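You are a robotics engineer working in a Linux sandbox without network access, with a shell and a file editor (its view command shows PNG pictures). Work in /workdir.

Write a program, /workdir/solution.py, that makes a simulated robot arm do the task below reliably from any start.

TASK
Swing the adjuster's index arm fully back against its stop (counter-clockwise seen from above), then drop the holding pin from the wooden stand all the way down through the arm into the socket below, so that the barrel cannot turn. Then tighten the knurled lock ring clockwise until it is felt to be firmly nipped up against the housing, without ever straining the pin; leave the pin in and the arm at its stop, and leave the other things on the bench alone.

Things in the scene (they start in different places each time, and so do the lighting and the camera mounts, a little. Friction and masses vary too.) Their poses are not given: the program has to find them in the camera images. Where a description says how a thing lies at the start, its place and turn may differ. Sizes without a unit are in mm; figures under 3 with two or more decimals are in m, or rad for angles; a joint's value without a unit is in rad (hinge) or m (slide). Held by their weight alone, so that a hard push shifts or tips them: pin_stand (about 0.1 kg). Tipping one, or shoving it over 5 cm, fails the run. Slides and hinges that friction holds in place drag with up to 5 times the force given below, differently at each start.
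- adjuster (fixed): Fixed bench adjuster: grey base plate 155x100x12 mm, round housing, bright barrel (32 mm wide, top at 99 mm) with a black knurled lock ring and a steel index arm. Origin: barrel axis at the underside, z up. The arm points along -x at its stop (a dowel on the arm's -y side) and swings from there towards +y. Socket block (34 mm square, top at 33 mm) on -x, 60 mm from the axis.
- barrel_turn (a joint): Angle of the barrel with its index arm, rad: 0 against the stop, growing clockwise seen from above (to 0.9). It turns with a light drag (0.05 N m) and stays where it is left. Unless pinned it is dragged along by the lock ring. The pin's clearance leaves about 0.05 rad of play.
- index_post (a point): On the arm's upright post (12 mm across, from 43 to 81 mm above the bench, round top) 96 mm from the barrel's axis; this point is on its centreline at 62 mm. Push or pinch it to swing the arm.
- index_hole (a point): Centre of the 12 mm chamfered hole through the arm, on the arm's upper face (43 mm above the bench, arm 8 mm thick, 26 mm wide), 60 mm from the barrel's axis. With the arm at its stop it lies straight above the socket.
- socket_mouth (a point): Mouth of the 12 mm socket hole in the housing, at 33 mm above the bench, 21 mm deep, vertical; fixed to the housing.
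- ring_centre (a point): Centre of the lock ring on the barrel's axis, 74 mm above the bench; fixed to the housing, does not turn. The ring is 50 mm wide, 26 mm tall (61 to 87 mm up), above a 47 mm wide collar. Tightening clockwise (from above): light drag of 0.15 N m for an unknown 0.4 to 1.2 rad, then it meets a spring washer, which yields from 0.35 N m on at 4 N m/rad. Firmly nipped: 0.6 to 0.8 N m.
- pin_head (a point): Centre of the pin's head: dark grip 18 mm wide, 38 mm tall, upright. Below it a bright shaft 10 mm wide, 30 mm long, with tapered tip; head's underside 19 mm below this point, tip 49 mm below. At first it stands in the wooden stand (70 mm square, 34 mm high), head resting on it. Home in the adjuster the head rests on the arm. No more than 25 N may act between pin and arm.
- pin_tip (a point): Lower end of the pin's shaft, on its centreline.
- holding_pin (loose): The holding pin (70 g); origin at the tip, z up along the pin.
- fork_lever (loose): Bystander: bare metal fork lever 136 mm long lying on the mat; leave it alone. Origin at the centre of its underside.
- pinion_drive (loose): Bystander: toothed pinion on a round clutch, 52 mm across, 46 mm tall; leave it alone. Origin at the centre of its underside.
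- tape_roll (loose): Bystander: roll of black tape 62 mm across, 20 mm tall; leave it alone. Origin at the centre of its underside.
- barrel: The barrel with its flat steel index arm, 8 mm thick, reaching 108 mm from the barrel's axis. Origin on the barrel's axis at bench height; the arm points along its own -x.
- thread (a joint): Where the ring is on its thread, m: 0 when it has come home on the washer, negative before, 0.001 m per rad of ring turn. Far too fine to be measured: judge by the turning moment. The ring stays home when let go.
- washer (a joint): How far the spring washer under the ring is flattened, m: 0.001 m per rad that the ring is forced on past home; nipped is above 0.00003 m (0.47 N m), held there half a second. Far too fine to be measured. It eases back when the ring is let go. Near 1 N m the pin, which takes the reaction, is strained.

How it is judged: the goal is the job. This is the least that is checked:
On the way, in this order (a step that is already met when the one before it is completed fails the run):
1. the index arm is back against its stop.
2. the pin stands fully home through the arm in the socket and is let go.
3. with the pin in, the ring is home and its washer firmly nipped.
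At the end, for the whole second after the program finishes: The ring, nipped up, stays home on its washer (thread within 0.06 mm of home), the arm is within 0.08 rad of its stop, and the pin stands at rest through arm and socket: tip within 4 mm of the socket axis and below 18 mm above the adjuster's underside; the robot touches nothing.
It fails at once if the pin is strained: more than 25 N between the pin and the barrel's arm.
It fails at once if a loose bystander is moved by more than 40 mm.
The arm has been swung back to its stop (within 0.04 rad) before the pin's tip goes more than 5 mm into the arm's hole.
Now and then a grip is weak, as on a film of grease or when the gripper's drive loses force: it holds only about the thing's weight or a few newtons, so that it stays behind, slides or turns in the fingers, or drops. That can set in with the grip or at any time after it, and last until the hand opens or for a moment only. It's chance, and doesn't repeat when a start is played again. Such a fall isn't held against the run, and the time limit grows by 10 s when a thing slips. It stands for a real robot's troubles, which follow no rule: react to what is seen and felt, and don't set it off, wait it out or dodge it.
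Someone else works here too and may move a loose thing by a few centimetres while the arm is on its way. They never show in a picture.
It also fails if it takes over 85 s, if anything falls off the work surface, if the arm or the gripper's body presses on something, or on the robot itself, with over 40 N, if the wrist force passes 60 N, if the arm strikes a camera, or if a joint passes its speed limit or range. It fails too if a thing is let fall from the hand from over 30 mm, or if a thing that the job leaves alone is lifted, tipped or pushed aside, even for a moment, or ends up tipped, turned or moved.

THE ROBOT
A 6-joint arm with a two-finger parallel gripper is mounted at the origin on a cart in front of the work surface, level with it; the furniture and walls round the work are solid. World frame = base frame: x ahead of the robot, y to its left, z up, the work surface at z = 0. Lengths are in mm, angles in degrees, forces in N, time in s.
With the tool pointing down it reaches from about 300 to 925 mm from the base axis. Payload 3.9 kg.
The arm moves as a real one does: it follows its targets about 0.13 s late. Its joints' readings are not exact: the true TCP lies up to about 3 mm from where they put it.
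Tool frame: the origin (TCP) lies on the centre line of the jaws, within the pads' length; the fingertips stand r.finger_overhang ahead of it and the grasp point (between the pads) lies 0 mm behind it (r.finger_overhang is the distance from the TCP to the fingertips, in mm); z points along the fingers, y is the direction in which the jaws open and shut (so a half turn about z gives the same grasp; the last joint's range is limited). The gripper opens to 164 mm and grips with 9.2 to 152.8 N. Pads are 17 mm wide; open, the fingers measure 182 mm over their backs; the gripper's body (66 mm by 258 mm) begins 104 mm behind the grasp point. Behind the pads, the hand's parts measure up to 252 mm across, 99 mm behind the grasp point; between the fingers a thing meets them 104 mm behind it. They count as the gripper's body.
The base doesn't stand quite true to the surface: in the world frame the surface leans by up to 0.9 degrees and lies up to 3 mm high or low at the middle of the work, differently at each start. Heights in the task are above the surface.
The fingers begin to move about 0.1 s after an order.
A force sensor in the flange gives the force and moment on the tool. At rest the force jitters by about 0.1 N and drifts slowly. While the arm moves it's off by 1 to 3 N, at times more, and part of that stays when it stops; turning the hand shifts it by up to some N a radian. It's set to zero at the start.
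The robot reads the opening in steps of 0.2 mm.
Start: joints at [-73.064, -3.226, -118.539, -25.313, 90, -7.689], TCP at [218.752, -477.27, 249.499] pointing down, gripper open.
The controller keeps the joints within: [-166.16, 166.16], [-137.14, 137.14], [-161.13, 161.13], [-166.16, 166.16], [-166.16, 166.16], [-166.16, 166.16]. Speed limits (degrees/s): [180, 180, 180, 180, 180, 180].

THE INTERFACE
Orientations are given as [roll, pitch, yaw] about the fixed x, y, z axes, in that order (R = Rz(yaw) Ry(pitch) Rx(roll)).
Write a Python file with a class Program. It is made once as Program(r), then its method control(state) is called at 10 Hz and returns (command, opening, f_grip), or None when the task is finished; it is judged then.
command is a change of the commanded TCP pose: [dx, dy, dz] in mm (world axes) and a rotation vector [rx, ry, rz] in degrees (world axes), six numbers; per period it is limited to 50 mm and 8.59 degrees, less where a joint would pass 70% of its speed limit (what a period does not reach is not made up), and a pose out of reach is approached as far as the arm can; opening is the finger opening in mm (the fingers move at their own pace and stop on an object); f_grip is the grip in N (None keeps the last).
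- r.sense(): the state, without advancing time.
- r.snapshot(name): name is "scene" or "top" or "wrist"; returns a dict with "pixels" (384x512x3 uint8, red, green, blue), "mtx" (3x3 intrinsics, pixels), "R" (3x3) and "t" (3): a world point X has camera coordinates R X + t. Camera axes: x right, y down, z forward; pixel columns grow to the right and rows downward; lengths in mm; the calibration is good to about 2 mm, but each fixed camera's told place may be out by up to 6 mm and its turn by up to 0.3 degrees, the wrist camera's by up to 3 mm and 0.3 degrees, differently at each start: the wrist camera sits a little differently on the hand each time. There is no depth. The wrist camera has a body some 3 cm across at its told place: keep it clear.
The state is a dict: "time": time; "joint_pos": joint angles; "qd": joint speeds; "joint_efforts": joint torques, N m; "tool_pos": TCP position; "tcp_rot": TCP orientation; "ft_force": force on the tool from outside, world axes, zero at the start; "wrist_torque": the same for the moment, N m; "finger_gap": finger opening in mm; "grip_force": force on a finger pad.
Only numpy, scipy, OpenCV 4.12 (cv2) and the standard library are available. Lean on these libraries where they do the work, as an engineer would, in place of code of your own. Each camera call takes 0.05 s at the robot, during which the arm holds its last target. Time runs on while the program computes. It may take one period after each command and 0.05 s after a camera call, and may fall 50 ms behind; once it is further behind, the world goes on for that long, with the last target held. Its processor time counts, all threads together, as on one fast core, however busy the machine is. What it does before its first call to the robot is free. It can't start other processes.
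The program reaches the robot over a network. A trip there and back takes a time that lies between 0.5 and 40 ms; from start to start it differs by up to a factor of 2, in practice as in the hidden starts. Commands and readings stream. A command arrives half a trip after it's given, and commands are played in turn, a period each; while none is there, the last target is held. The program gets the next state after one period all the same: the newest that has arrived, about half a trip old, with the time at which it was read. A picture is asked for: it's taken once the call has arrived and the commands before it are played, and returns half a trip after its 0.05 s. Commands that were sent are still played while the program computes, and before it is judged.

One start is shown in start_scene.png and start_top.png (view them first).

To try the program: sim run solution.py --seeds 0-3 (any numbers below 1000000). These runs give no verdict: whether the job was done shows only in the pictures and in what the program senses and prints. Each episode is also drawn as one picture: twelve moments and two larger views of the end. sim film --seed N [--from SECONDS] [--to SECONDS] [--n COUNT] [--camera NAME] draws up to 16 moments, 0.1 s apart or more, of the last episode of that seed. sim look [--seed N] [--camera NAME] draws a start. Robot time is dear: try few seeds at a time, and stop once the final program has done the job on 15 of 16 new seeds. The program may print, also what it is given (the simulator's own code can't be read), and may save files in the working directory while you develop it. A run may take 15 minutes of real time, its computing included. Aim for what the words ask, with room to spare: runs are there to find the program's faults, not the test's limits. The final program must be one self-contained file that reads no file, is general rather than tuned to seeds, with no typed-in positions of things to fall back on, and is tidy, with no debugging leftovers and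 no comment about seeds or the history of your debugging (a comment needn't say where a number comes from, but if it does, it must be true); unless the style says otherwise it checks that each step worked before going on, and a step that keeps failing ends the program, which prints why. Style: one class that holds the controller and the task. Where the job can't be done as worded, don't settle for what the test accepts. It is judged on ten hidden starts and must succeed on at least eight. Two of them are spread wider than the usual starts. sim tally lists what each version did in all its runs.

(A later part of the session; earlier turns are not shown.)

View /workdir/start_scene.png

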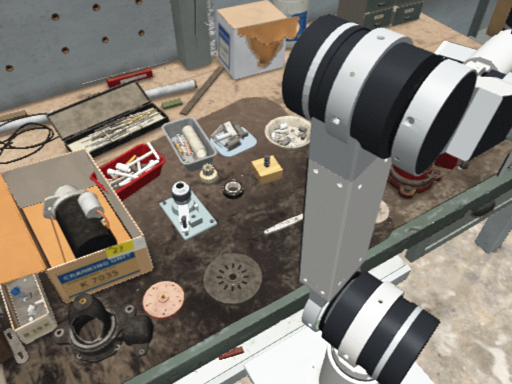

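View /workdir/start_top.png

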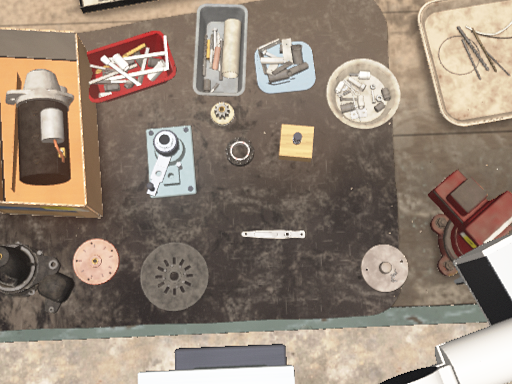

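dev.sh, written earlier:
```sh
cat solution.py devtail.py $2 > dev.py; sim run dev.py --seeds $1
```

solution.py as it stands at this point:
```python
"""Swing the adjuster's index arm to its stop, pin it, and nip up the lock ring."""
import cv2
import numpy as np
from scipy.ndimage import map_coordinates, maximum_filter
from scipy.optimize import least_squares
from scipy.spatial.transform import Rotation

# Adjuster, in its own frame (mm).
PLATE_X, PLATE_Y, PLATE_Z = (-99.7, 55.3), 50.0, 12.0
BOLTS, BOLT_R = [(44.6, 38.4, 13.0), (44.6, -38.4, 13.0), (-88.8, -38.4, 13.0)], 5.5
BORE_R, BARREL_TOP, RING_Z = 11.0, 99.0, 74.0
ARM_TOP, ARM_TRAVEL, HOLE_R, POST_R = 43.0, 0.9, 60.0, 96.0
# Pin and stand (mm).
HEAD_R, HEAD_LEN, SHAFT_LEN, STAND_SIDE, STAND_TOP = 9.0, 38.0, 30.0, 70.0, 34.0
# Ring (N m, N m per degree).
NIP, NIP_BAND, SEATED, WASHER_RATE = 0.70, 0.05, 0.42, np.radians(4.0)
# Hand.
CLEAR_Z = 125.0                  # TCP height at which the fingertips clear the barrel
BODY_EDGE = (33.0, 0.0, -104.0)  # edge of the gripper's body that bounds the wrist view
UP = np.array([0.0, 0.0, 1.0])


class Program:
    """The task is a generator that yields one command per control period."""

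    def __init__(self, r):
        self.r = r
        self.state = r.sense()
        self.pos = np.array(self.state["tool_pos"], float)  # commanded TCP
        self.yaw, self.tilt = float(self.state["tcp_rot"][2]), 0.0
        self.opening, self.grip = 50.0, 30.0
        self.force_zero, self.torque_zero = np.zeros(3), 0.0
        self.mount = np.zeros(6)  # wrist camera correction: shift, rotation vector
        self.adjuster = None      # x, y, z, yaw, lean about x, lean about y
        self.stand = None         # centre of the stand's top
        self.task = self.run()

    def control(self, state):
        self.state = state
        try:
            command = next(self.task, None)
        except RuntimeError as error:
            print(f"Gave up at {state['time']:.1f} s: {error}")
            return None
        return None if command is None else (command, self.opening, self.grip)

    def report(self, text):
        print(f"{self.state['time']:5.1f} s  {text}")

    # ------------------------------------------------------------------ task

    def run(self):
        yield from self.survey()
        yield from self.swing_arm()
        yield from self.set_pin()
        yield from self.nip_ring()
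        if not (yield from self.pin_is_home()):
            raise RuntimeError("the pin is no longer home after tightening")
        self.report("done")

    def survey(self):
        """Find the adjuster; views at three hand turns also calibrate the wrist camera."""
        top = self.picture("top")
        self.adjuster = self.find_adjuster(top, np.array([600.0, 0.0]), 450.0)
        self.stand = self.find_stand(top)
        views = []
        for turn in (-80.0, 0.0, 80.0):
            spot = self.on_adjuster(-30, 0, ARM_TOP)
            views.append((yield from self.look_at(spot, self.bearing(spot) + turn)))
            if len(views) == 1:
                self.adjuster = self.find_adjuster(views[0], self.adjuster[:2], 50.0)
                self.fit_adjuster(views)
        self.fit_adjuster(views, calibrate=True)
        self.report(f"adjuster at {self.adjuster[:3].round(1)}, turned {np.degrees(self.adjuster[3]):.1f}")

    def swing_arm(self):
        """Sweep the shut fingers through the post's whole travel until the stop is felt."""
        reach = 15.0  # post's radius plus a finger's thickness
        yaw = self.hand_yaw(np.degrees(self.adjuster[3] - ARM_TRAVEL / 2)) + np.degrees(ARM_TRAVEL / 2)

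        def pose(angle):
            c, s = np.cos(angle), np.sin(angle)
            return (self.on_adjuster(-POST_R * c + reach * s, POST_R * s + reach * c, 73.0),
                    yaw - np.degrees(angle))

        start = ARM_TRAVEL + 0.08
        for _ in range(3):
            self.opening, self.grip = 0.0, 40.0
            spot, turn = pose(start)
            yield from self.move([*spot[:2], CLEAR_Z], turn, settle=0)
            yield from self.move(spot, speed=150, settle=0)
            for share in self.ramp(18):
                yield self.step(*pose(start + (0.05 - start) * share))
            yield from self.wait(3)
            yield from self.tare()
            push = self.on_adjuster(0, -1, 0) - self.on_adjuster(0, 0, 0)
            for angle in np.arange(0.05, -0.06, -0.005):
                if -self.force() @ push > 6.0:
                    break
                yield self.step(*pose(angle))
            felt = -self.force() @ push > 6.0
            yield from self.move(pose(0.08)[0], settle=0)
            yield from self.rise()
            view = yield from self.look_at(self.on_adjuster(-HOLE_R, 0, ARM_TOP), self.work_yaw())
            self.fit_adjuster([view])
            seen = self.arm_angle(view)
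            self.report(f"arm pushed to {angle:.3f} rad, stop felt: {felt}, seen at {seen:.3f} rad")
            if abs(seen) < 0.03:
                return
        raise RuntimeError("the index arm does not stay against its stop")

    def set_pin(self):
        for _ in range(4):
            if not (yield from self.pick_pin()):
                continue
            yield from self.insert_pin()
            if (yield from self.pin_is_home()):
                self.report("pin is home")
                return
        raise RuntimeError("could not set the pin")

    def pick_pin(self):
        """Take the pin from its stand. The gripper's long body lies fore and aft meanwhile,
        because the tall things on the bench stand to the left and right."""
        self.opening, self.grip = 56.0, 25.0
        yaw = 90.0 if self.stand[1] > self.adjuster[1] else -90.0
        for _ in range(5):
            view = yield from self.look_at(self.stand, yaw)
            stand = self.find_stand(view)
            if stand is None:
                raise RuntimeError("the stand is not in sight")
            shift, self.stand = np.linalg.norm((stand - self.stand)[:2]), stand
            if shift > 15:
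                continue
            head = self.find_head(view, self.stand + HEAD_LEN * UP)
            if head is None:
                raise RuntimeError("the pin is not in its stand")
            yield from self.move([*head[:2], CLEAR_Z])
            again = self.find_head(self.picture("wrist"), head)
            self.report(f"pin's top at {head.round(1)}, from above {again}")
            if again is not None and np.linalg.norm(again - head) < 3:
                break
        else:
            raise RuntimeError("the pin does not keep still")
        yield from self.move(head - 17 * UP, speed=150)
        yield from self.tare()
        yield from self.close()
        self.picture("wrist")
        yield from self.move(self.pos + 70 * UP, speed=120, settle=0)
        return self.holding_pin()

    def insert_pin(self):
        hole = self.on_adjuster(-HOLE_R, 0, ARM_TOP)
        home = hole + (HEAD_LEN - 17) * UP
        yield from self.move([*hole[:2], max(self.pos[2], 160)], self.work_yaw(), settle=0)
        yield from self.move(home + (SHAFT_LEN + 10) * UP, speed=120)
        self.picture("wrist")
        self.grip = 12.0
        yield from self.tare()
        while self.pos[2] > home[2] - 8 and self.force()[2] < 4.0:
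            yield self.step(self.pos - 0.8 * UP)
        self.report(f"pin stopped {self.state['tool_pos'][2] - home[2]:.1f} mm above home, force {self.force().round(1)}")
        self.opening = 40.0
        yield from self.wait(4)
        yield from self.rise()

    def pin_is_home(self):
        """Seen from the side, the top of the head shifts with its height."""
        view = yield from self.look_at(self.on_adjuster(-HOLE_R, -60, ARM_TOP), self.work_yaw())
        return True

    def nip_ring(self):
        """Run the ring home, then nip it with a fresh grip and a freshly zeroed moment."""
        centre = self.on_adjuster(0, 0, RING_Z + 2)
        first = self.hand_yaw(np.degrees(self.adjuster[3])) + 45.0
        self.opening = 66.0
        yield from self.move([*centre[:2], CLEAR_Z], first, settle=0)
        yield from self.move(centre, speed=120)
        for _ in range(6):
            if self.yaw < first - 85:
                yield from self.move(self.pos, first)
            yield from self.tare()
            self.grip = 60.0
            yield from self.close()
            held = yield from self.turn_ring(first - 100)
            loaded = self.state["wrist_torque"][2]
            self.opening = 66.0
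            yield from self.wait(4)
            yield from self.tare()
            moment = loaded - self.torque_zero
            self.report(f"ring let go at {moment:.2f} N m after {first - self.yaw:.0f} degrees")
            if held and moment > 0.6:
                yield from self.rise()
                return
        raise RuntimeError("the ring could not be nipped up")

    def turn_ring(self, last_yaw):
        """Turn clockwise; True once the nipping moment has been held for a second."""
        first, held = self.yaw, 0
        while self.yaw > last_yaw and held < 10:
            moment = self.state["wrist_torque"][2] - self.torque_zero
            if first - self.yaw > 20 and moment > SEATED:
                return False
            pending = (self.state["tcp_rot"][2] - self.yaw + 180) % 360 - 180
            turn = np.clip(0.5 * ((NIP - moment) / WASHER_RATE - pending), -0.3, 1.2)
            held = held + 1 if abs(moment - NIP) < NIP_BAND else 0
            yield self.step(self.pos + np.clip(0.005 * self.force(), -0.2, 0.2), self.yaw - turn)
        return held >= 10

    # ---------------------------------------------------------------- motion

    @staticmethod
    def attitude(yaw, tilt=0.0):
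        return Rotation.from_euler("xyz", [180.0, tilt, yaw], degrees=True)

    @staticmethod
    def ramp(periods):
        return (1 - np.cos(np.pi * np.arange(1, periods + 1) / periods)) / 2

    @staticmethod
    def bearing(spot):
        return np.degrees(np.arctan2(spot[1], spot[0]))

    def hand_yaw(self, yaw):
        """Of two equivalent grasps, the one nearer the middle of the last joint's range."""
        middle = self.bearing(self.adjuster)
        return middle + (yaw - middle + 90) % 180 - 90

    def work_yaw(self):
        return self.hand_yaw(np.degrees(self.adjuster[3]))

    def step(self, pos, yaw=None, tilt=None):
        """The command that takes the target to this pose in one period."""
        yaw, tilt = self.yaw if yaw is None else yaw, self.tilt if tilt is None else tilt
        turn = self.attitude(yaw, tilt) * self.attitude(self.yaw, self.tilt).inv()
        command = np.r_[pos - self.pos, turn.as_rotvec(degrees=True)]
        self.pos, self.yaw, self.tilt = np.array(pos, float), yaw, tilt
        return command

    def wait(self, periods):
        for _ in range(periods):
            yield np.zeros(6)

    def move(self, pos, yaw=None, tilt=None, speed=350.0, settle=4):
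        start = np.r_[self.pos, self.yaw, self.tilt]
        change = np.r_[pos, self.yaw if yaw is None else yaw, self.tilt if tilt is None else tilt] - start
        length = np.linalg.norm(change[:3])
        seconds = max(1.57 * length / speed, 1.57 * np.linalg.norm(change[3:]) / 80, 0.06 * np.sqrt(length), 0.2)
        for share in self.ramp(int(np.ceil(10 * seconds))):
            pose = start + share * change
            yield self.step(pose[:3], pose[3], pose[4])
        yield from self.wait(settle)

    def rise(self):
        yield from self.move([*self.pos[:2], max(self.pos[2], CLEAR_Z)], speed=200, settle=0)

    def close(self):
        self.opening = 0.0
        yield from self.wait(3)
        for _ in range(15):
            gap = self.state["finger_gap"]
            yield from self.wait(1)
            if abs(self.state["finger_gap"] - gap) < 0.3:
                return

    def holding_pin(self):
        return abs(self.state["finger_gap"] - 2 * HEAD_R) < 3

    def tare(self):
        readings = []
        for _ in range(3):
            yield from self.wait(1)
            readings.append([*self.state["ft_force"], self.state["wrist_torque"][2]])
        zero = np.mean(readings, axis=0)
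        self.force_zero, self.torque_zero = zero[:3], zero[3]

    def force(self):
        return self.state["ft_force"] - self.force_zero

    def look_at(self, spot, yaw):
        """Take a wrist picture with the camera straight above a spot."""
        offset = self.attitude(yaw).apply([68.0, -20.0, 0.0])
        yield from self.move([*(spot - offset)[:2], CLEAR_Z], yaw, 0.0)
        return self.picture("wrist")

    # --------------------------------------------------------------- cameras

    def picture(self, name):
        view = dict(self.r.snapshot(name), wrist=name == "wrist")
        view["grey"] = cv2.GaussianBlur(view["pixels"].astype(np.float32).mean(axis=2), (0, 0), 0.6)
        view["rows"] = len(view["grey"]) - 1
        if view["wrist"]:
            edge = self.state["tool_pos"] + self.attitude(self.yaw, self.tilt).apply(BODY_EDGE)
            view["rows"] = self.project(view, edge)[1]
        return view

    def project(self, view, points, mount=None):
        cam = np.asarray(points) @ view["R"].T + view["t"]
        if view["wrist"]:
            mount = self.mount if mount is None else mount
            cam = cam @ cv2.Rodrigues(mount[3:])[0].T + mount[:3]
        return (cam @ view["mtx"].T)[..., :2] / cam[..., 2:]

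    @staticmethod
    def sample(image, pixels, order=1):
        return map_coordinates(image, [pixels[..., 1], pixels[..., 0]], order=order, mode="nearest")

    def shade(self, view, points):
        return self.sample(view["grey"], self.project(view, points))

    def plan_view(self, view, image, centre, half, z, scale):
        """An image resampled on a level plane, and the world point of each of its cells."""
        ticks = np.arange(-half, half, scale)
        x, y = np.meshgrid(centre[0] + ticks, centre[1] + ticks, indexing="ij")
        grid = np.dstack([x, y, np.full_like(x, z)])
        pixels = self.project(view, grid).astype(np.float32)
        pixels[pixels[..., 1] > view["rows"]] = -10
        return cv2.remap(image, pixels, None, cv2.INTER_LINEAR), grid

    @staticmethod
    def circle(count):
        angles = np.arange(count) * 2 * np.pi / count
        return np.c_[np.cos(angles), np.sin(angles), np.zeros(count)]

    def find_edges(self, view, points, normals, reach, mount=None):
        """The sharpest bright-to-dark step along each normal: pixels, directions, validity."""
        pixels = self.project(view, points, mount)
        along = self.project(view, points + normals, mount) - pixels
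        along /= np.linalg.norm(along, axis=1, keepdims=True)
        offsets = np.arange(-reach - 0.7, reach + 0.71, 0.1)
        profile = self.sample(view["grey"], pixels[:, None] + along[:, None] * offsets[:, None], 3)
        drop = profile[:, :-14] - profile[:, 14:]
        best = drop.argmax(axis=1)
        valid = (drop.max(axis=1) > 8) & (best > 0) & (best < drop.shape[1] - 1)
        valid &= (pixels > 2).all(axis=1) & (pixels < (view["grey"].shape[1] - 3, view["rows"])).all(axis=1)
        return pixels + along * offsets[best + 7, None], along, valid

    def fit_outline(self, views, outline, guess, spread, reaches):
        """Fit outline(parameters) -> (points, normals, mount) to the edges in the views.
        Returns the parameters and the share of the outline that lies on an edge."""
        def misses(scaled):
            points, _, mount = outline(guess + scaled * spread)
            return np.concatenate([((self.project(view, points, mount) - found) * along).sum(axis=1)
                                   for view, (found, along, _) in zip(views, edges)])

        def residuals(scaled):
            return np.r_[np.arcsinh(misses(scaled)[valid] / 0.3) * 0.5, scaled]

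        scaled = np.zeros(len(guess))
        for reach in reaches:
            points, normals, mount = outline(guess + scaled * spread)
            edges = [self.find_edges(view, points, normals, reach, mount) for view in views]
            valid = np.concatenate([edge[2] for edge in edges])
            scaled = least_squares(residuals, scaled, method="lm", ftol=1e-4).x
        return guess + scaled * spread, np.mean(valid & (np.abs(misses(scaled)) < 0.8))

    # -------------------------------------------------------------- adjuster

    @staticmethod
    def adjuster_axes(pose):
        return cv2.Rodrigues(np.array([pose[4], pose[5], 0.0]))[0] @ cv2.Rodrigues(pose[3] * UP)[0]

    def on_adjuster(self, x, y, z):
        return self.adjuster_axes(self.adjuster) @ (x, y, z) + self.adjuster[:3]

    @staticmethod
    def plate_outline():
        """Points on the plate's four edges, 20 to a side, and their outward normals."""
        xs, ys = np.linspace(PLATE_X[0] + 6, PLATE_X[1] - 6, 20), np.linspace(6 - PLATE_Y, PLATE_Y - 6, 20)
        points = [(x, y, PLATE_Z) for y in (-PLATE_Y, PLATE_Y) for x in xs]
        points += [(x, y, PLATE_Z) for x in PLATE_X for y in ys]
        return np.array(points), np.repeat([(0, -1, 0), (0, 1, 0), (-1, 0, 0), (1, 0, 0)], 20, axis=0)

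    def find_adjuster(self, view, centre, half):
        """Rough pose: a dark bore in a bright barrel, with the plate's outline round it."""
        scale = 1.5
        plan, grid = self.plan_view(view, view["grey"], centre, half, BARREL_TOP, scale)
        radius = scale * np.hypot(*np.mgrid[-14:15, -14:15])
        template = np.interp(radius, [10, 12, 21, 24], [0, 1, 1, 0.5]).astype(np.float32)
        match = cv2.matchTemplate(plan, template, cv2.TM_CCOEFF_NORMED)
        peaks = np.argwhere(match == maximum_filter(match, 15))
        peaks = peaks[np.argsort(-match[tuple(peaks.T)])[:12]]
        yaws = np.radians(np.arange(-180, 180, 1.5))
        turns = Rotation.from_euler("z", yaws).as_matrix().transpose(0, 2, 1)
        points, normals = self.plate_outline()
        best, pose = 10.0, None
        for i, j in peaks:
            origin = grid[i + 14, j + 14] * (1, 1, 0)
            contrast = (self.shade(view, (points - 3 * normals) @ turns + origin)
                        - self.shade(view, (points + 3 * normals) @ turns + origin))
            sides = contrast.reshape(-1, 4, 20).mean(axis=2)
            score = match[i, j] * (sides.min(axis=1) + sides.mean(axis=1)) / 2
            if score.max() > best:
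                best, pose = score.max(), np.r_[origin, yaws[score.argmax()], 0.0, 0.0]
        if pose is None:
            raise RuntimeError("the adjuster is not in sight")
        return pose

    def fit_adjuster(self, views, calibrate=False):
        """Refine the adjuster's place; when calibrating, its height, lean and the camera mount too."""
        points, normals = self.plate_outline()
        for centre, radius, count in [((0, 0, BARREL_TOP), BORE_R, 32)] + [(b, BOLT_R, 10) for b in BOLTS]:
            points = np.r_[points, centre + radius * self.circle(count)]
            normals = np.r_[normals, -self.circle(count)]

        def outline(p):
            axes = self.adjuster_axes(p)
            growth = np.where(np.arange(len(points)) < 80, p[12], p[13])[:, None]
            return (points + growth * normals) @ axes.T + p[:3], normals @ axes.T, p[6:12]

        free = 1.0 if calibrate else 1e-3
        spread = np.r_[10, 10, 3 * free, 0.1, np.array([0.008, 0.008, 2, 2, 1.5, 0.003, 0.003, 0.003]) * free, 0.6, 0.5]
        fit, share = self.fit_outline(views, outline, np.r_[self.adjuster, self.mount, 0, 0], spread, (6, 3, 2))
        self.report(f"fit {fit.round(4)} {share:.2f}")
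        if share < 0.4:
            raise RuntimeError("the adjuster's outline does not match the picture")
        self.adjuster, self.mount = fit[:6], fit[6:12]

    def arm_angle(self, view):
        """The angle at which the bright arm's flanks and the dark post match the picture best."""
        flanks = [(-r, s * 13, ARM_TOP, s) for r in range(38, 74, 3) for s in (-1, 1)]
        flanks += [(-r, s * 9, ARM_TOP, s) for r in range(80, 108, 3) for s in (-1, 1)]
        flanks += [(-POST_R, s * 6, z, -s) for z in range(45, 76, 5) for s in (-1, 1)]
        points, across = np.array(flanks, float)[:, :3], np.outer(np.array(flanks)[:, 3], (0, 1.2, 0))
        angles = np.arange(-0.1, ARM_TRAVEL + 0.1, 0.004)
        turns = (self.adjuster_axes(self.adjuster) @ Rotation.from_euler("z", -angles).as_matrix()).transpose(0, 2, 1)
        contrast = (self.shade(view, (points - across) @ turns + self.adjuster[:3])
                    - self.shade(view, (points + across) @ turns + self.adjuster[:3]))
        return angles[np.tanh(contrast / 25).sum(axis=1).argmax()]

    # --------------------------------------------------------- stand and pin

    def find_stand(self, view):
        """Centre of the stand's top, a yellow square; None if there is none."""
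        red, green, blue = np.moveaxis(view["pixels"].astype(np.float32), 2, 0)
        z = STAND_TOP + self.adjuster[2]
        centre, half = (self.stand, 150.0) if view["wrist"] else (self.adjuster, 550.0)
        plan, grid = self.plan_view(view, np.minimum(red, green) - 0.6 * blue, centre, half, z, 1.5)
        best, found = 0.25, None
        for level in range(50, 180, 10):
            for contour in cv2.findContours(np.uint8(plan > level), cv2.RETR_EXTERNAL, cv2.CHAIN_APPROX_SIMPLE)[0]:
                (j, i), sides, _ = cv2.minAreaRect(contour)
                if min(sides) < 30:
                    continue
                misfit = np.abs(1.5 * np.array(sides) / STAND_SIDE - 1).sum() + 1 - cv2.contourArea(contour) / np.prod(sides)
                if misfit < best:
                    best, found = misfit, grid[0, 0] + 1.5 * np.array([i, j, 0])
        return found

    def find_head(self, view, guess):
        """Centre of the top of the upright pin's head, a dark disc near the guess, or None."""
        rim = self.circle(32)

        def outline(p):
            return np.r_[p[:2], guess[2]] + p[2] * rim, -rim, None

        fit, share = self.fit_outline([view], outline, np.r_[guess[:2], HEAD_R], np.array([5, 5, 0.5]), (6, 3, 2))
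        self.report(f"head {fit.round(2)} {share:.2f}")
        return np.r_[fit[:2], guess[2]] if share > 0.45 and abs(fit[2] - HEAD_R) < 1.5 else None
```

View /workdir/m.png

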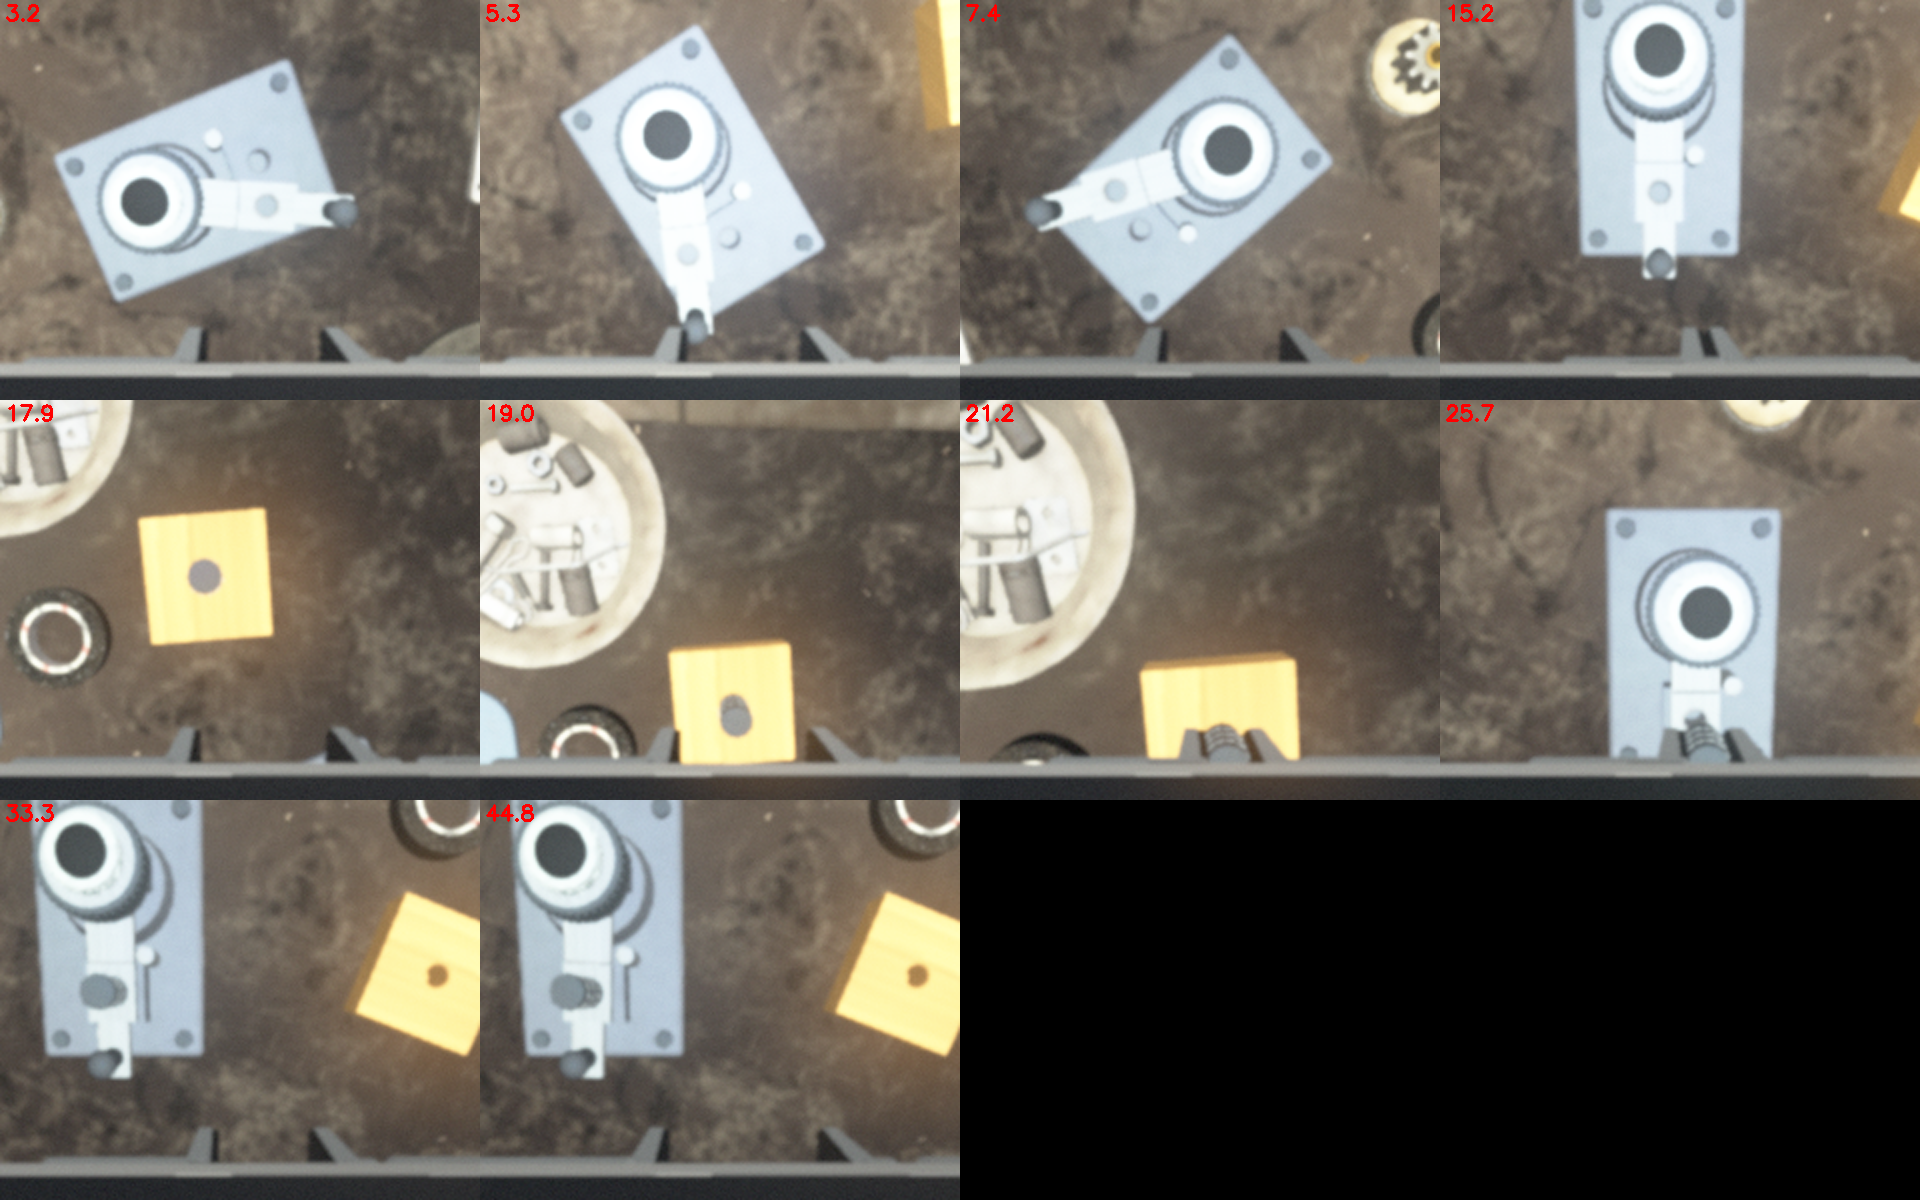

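```bash
cd /workdir; cat > ed1.py <<'E'
s=open('solution.py').read()
a=s.index('    def set_pin(self):'); b=s.index('    def turn_ring(')
s=s[:a]+'''    def set_pin(self):
        for _ in range(4):
            if not (yield from self.pick_pin()):
                self.report("the pin did not come with the hand")
                continue
            yield from self.insert_pin()
            if (yield from self.pin_is_home()):
                return
        raise RuntimeError("could not set the pin")

    def pick_pin(self):
        """Take the pin from its stand. The gripper's long body lies fore and aft meanwhile,
        because the tall things on the bench stand to the left and right."""
        self.opening, self.grip = 56.0, PIN_GRIP
        yaw = 90.0 if self.stand[1] > self.adjuster[1] else -90.0
        for _ in range(5):
            view = yield from self.look_at(self.stand, yaw)
            stand = self.find_stand(view)
            if stand is None:
                raise RuntimeError("the stand is not in sight")
            shift, self.stand = np.linalg.norm((stand - self.stand)[:2]), stand
            if shift > 18:
                continue
            head = self.find_head(view, self.stand + HEAD_LEN * UP)
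            if head is None:
                raise RuntimeError("the pin is not in its stand")
            yield from self.move([*head[:2], CLEAR_Z])
            top = self.head_height(view, self.picture("wrist"), head)
            self.report(f"pin's top at {head.round(1)}, from above {top}")
            if top is not None and abs(top[2] - head[2]) < 8:
                break
        else:
            raise RuntimeError("the pin does not keep still")
        yield from self.move(top - GRIP_DEPTH * UP, speed=150)
        self.picture("wrist")
        yield from self.close()
        yield from self.move([*self.pos[:2], CLEAR_Z], speed=120, settle=2)
        return self.holding_pin()

    def insert_pin(self):
        hole = self.on_adjuster(-HOLE_R, 0, ARM_TOP)
        home = hole + (HEAD_LEN - GRIP_DEPTH) * UP
        path = np.linspace(self.pos, hole, 100)[:, :2]
        if any(np.linalg.norm(path - self.on_adjuster(x, 0, 80)[:2], axis=1).min() < gap
               for x, gap in ((0, 48), (-POST_R, 26))):
            yield from self.move(self.pos + 45 * UP, settle=0)
        yield from self.move([*hole[:2], self.pos[2]], self.work_yaw(), settle=0)
        yield from self.move(home + (SHAFT_LEN + 7) * UP, speed=80, settle=2)
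        self.picture("wrist")
        yield from self.tare()
        height = (yield from self.lower(home[2] - 5)) - home[2]
        self.report(f"pin stopped {height:.1f} mm above home, force {self.force().round(1)}")
        self.opening = 40.0
        yield from self.wait(4)
        yield from self.rise()

    def lower(self, floor):
        """Creep down until something is felt, ease off, and return the height reached."""
        while self.pos[2] > floor and self.force()[2] < 3.0:
            yield self.step(self.pos - 0.5 * UP)
        height = self.state["tool_pos"][2]
        yield self.step(np.r_[self.pos[:2], height + 0.5])
        return height

    def pin_is_home(self):
        """Measure the top of the head from two sides and compare it with its seated place."""
        seated = self.on_adjuster(-HOLE_R, 0, ARM_TOP + HEAD_LEN)
        yield from self.move([*seated[:2], CLEAR_Z], self.work_yaw())
        slanted = self.picture("wrist")
        view = yield from self.look_at(seated, self.work_yaw())
        head = self.find_head(view, seated)
        top = None if head is None else self.head_height(view, slanted, head)
        self.report(f"pin's top off by {None if top is None else (top - seated).round(1)}")
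        return top is not None and abs(top[2] - seated[2]) < 5

    def nip_ring(self):
        """Run the ring home, then nip it with a fresh grip and a freshly zeroed moment."""
        centre = self.on_adjuster(0, 0, RING_Z + 2)
        first = self.hand_yaw(np.degrees(self.adjuster[3])) + 45.0
        self.opening = 66.0
        yield from self.move([*centre[:2], CLEAR_Z], first, settle=0)
        yield from self.move(centre, speed=120)
        yield from self.tare()
        for _ in range(6):
            if self.yaw < first - 85:
                yield from self.move(self.pos, first)
                yield from self.tare()
            self.grip = 12.0
            yield from self.close()
            for self.grip in (12.0, 12.0, 20.0, 30.0, 45.0, RING_GRIP):
                yield self.step(self.yielded())
            held = yield from self.turn_ring(first - 100)
            loaded = self.state["wrist_torque"][2]
            self.opening = 66.0
            yield from self.wait(3)
            yield from self.tare()
            moment = loaded - self.torque_zero
            self.report(f"ring let go at {moment:.2f} N m after {first - self.yaw:.0f} degrees")
            if held and moment > 0.6:
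                yield from self.rise()
                return
        raise RuntimeError("the ring could not be nipped up")

    def yielded(self):
        """The target, eased along the force so that the hand centres on the fixed ring."""
        return self.pos + np.clip(0.008 * self.force(), -0.2, 0.2)

'''+s[b:]
s=s.replace("self.step(self.pos + np.clip(0.005 * self.force(), -0.2, 0.2), self.yaw - turn)","self.step(self.yielded(), self.yaw - turn)")
s=s.replace("# Hand.\n","# Hand.\nPIN_GRIP, RING_GRIP = 10.0, 60.0  # N; the pin slides in the fingers before it is strained\nGRIP_DEPTH = 17.0                # TCP below the top of the pin's head\n")
s+='''
    def head_height(self, above, slanted, head):
        """Slide the head along the first view's ray until its far rim fits the slanted view."""
        ray = -above["R"].T @ above["t"] - head
        tops = head + np.outer(np.arange(-14, 36, 0.5), ray / ray[2])
        away = head + slanted["R"].T @ slanted["t"]
        rim = self.circle(48)
        rim = rim[rim @ away > -0.1 * np.linalg.norm(away[:2])]
        contrast = (self.shade(slanted, tops[:, None] + (HEAD_R + 0.6) * rim)
                    - self.shade(slanted, tops[:, None] + (HEAD_R - 1.2) * rim))
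        best = contrast.mean(axis=1).argmax()
        self.report(f"rim {contrast[best].round()}")
        return tops[best] if np.mean(contrast[best] > 12) > 0.7 else None
'''
open('solution.py','w').write(s)
E
python3 ed1.py; sh dev.sh 2-7 | grep -v "fit \["
```

```text
seed 2: ran (52.44 s, 0.07 s of it while the program computed)
  peaks (forces smoothed over 0.04 s; joint_speed as a share of its limit): {'wrist_N': 14.49, 'joint_speed': 0.49}
  printed:
    tag 554_52
      7.8 s  adjuster at [550.3  53.9   0.5], turned -23.9
     17.0 s  arm pushed to -0.010 rad, stop felt: True, seen at 0.000 rad
     19.2 s  head [ 489.59 -345.33    8.05] 1.00
     20.2 s  rim [61. 57. 53. 50. 47. 45. 46. 45. 45. 48. 50. 51. 51. 53. 53. 55. 53. 50. 48. 48. 47. 46. 43. 41. 42. 44.]
     20.2 s  pin's top at [ 489.6 -345.3   72.5], from above [ 489.51245506 -345.39395516   65.48511685]
     34.9 s  pin stopped -2.5 mm above home, force [-0.9  0.2  6.8]
     37.5 s  head [494.62  76.93   8.23] 1.00
     37.5 s  rim [63. 60. 59. 59. 57. 58. 58. 58. 58. 56. 57. 57. 55. 50. 47. 48. 50. 50. 49. 46. 45. 45. 44. 44. 46.]
     37.5 s  pin's top off by [-0.5  0.5 -2. ]
     45.2 s  ring let go at 0.48 N m after 44 degrees
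     48.6 s  ring let go at 0.68 N m after 50 degrees
     51.0 s  head [496.19  79.87   8.27] 1.00
     51.0 s  rim [58. 59. 60. 58. 58. 58. 59. 59. 59. 59. 57. 57. 57. 57. 52. 47. 48. 51. 52. 50. 45. 44. 44. 42. 40. 40.]
     51.0 s  pin's top off by [ 1.1  3.4 -2. ]
     51.0 s  done
seed 3: ran (51.31 s, 0.08 s of it while the program computed)
  peaks (forces smoothed over 0.04 s; joint_speed as a share of its limit): {'wrist_N': 18.97, 'joint_speed': 0.48}
  printed:
    tag 648_-102
      7.4 s  adjuster at [651.  -97.4   0.7], turned 4.4
     15.8 s  arm pushed to -0.010 rad, stop felt: True, seen at 0.000 rad
     18.1 s  head [ 516.26 -340.17    8.18] 1.00
     19.1 s  rim [54. 53. 55. 53. 48. 47. 46. 47. 48. 48. 48. 48. 46. 46. 47. 47. 47. 47. 48. 46. 44. 43. 43. 42. 43.]
     19.1 s  pin's top at [ 516.3 -340.2   72.7], from above [ 516.27845059 -340.09749956   67.23032605]
     33.5 s  pin stopped -2.2 mm above home, force [-4.8  0.9 10.9]
     36.0 s  head [ 590.26 -102.59    8.4 ] 1.00
     36.0 s  rim [64. 64. 64. 64. 62. 62. 62. 61. 61. 62. 62. 61. 60. 54. 49. 50. 54. 55. 53. 51. 51. 51. 49. 45. 44.]
     36.0 s  pin's top off by [ 0.1  0.1 -1.5]
     44.0 s  ring let go at 0.48 N m after 48 degrees
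     47.4 s  ring let go at 0.68 N m after 54 degrees
     49.9 s  head [589.29 -98.64   8.45] 1.00
     49.9 s  rim [67. 61. 60. 61. 60. 59. 60. 61. 61. 61. 60. 61. 61. 60. 57. 50. 47. 52. 55. 55. 51. 46. 44. 41. 41. 48.]
     49.9 s  pin's top off by [-0.9  4.  -1. ]
     49.9 s  done
seed 4: ran (50.19 s, 0.1 s of it while the program computed)
  peaks (forces smoothed over 0.04 s; joint_speed as a share of its limit): {'wrist_N': 11.94, 'joint_speed': 0.48}
  printed:
    tag 582_-12
      7.6 s  adjuster at [588.2 -14.5  -0.1], turned -24.2
     16.5 s  arm pushed to 0.000 rad, stop felt: True, seen at 0.000 rad
     18.3 s  head [ 439.69 -267.71    8.36] 1.00
     19.4 s  rim [48. 46. 46. 46. 46. 46. 45. 46. 47. 47. 45. 44. 44. 44. 44. 42. 42. 42. 42. 43. 45. 45. 43. 42. 42. 42.]
     19.4 s  pin's top at [ 439.7 -267.7   71.9], from above [ 439.69164816 -267.70550802   71.86706174]
     33.1 s  pin stopped -1.5 mm above home, force [-4.2  0.4  9.6]
     35.7 s  head [534.12   9.91   8.39] 1.00
     35.7 s  rim [57. 56. 56. 55. 55. 54. 53. 52. 52. 53. 54. 54. 56. 58. 56. 51. 51. 50. 49. 48. 46. 47. 47. 47. 47.]
     35.7 s  pin's top off by [-0.1 -0.  -1. ]
     42.9 s  ring let go at 0.53 N m after 40 degrees
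     46.3 s  ring let go at 0.70 N m after 46 degrees
     48.8 s  head [535.62  13.99   8.5 ] 1.00
     48.8 s  rim [53. 56. 56. 56. 57. 53. 51. 52. 52. 52. 52. 53. 55. 56. 56. 56. 54. 50. 51. 53. 53. 52. 52. 52. 54. 56.]
     48.8 s  pin's top off by [ 1.4  4.1 -1.5]
     48.8 s  done
seed 5: ran (54.1 s, 0.07 s of it while the program computed)
  peaks (forces smoothed over 0.04 s; joint_speed as a share of its limit): {'wrist_N': 15.03, 'joint_speed': 0.48}
  printed:
    tag 579_-40
      7.5 s  adjuster at [581.9 -38.   -1.2], turned -12.7
     16.2 s  arm pushed to -0.005 rad, stop felt: True, seen at 0.000 rad
     18.3 s  head [ 454.29 -222.39    8.34] 1.00
     19.4 s  rim [55. 53. 53. 51. 46. 43. 41. 40. 43. 46. 48. 50. 51. 47. 46. 48. 47. 46. 47. 46. 45. 44. 43. 41. 42.]
     19.4 s  pin's top at [ 454.3 -222.4   70.8], from above [ 454.33676174 -222.40947757   66.32509618]
     22.5 s  the pin did not come with the hand
     23.5 s  head [ 453.98 -222.09    8.32] 1.00
     24.6 s  rim [58. 55. 54. 51. 45. 44. 44. 43. 45. 47. 49. 50. 48. 47. 47. 48. 47. 46. 47. 47. 45. 45. 45. 43. 41.]
     24.6 s  pin's top at [ 454.  -222.1   70.8], from above [ 453.96376081 -222.08926325   66.82509618]
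     37.8 s  pin stopped 2.7 mm above home, force [-2.7 -0.5  9.2]
     40.3 s  head [523.43 -26.18   8.08] 1.00
     40.3 s  rim [57. 55. 55. 55. 54. 53. 55. 54. 53. 55. 56. 55. 53. 49. 42. 40. 45. 47. 46. 44. 43. 41. 40. 37. 36. 35.]
     40.3 s  pin's top off by [-0.1  0.  -2. ]
     46.9 s  ring let go at 0.52 N m after 31 degrees
     50.2 s  ring let go at 0.70 N m after 37 degrees
     52.7 s  head [523.59 -24.06   8.12] 1.00
     52.7 s  rim [59. 58. 56. 55. 55. 56. 55. 55. 56. 56. 54. 52. 52. 45. 36. 39. 45. 47. 44. 42. 44. 45. 43. 41. 40. 39.]
     52.7 s  pin's top off by [ 0.   2.2 -2. ]
     52.7 s  done
seed 6: ran (48.98 s, 0.09 s of it while the program computed)
  peaks (forces smoothed over 0.04 s; joint_speed as a share of its limit): {'wrist_N': 17.59, 'joint_speed': 0.49}
  printed:
    tag 530_-81
      7.2 s  adjuster at [531.4 -80.2   3.4], turned -7.4
     15.7 s  arm pushed to -0.005 rad, stop felt: True, seen at 0.000 rad
     17.9 s  head [ 572.18 -319.68    8.23] 1.00
     19.0 s  rim [57. 54. 56. 57. 57. 57. 58. 58. 57. 56. 55. 55. 56. 57. 56. 55. 54. 54. 56. 57. 56. 56. 54. 54. 54. 54.]
     19.0 s  pin's top at [ 572.2 -319.7   75.4], from above [ 572.19343175 -319.67708663   72.43525309]
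     33.0 s  pin stopped -1.8 mm above home, force [-4.9  2.1 12.7]
     35.6 s  head [472.69 -73.15   8.13] 1.00
     35.6 s  rim [67. 67. 67. 65. 65. 66. 65. 65. 65. 65. 65. 64. 63. 57. 53. 50. 55. 57. 55. 53. 54. 54. 51. 51. 48.]
     35.6 s  pin's top off by [-0.2 -0.1 -2. ]
     41.9 s  ring let go at 0.40 N m after 29 degrees
     45.1 s  ring let go at 0.66 N m after 34 degrees
     47.6 s  head [473.09 -69.27   8.22] 1.00
     47.6 s  rim [64. 68. 67. 67. 66. 66. 65. 65. 64. 61. 60. 61. 64. 64. 60. 56. 59. 62. 62. 58. 55. 52. 52. 53. 53.]
     47.6 s  pin's top off by [ 0.2  3.8 -2. ]
     47.6 s  done
seed 7: ran (51.41 s)
  peaks (forces smoothed over 0.04 s; joint_speed as a share of its limit): {'wrist_N': 11.68, 'joint_speed': 0.48}
  printed:
    tag 568_34
      7.6 s  adjuster at [572.9  36.6   2.9], turned -15.9
     16.4 s  arm pushed to -0.005 rad, stop felt: True, seen at 0.000 rad
     18.4 s  head [ 480.16 -159.59    8.31] 1.00
     19.5 s  rim [52. 52. 53. 52. 53. 49. 47. 45. 44. 46. 47. 48. 47. 47. 47. 46. 47. 47. 47. 47. 46. 44. 43. 43. 44. 45.]
     19.5 s  pin's top at [ 480.2 -159.6   74.9], from above [ 480.19300881 -159.59247673   70.40116669]
     33.2 s  pin stopped -0.9 mm above home, force [-1.9  0.1  7.6]
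     35.8 s  head [514.55  51.83   8.45] 1.00
     35.8 s  rim [62. 62. 63. 63. 60. 59. 60. 60. 60. 61. 59. 59. 58. 52. 48. 49. 51. 51. 50. 49. 48. 46. 46. 46. 48.]
     35.8 s  pin's top off by [-0.3  0.1 -1. ]
     44.2 s  ring let go at 0.46 N m after 54 degrees
     47.5 s  ring let go at 0.70 N m after 60 degrees
     50.0 s  head [515.68  56.17   8.53] 1.00
     50.0 s  rim [61. 60. 58. 60. 62. 63. 60. 60. 60. 58. 59. 59. 59. 58. 60. 61. 56. 53. 54. 55. 57. 53. 51. 52. 52. 54.]
     50.0 s  pin's top off by [ 0.9  4.5 -0.5]
     50.0 s  done
seed 2 drawn, picture: /workdir/pics/film_9_2.png
seed 3 drawn, picture: /workdir/pics/film_9_3.png
seed 4 drawn, picture: /workdir/pics/film_9_4.png
seed 5 drawn, picture: /workdir/pics/film_9_5.png
seed 6 drawn, picture: /workdir/pics/film_9_6.png
seed 7 drawn, picture: /workdir/pics/film_9_7.png
6 run
```

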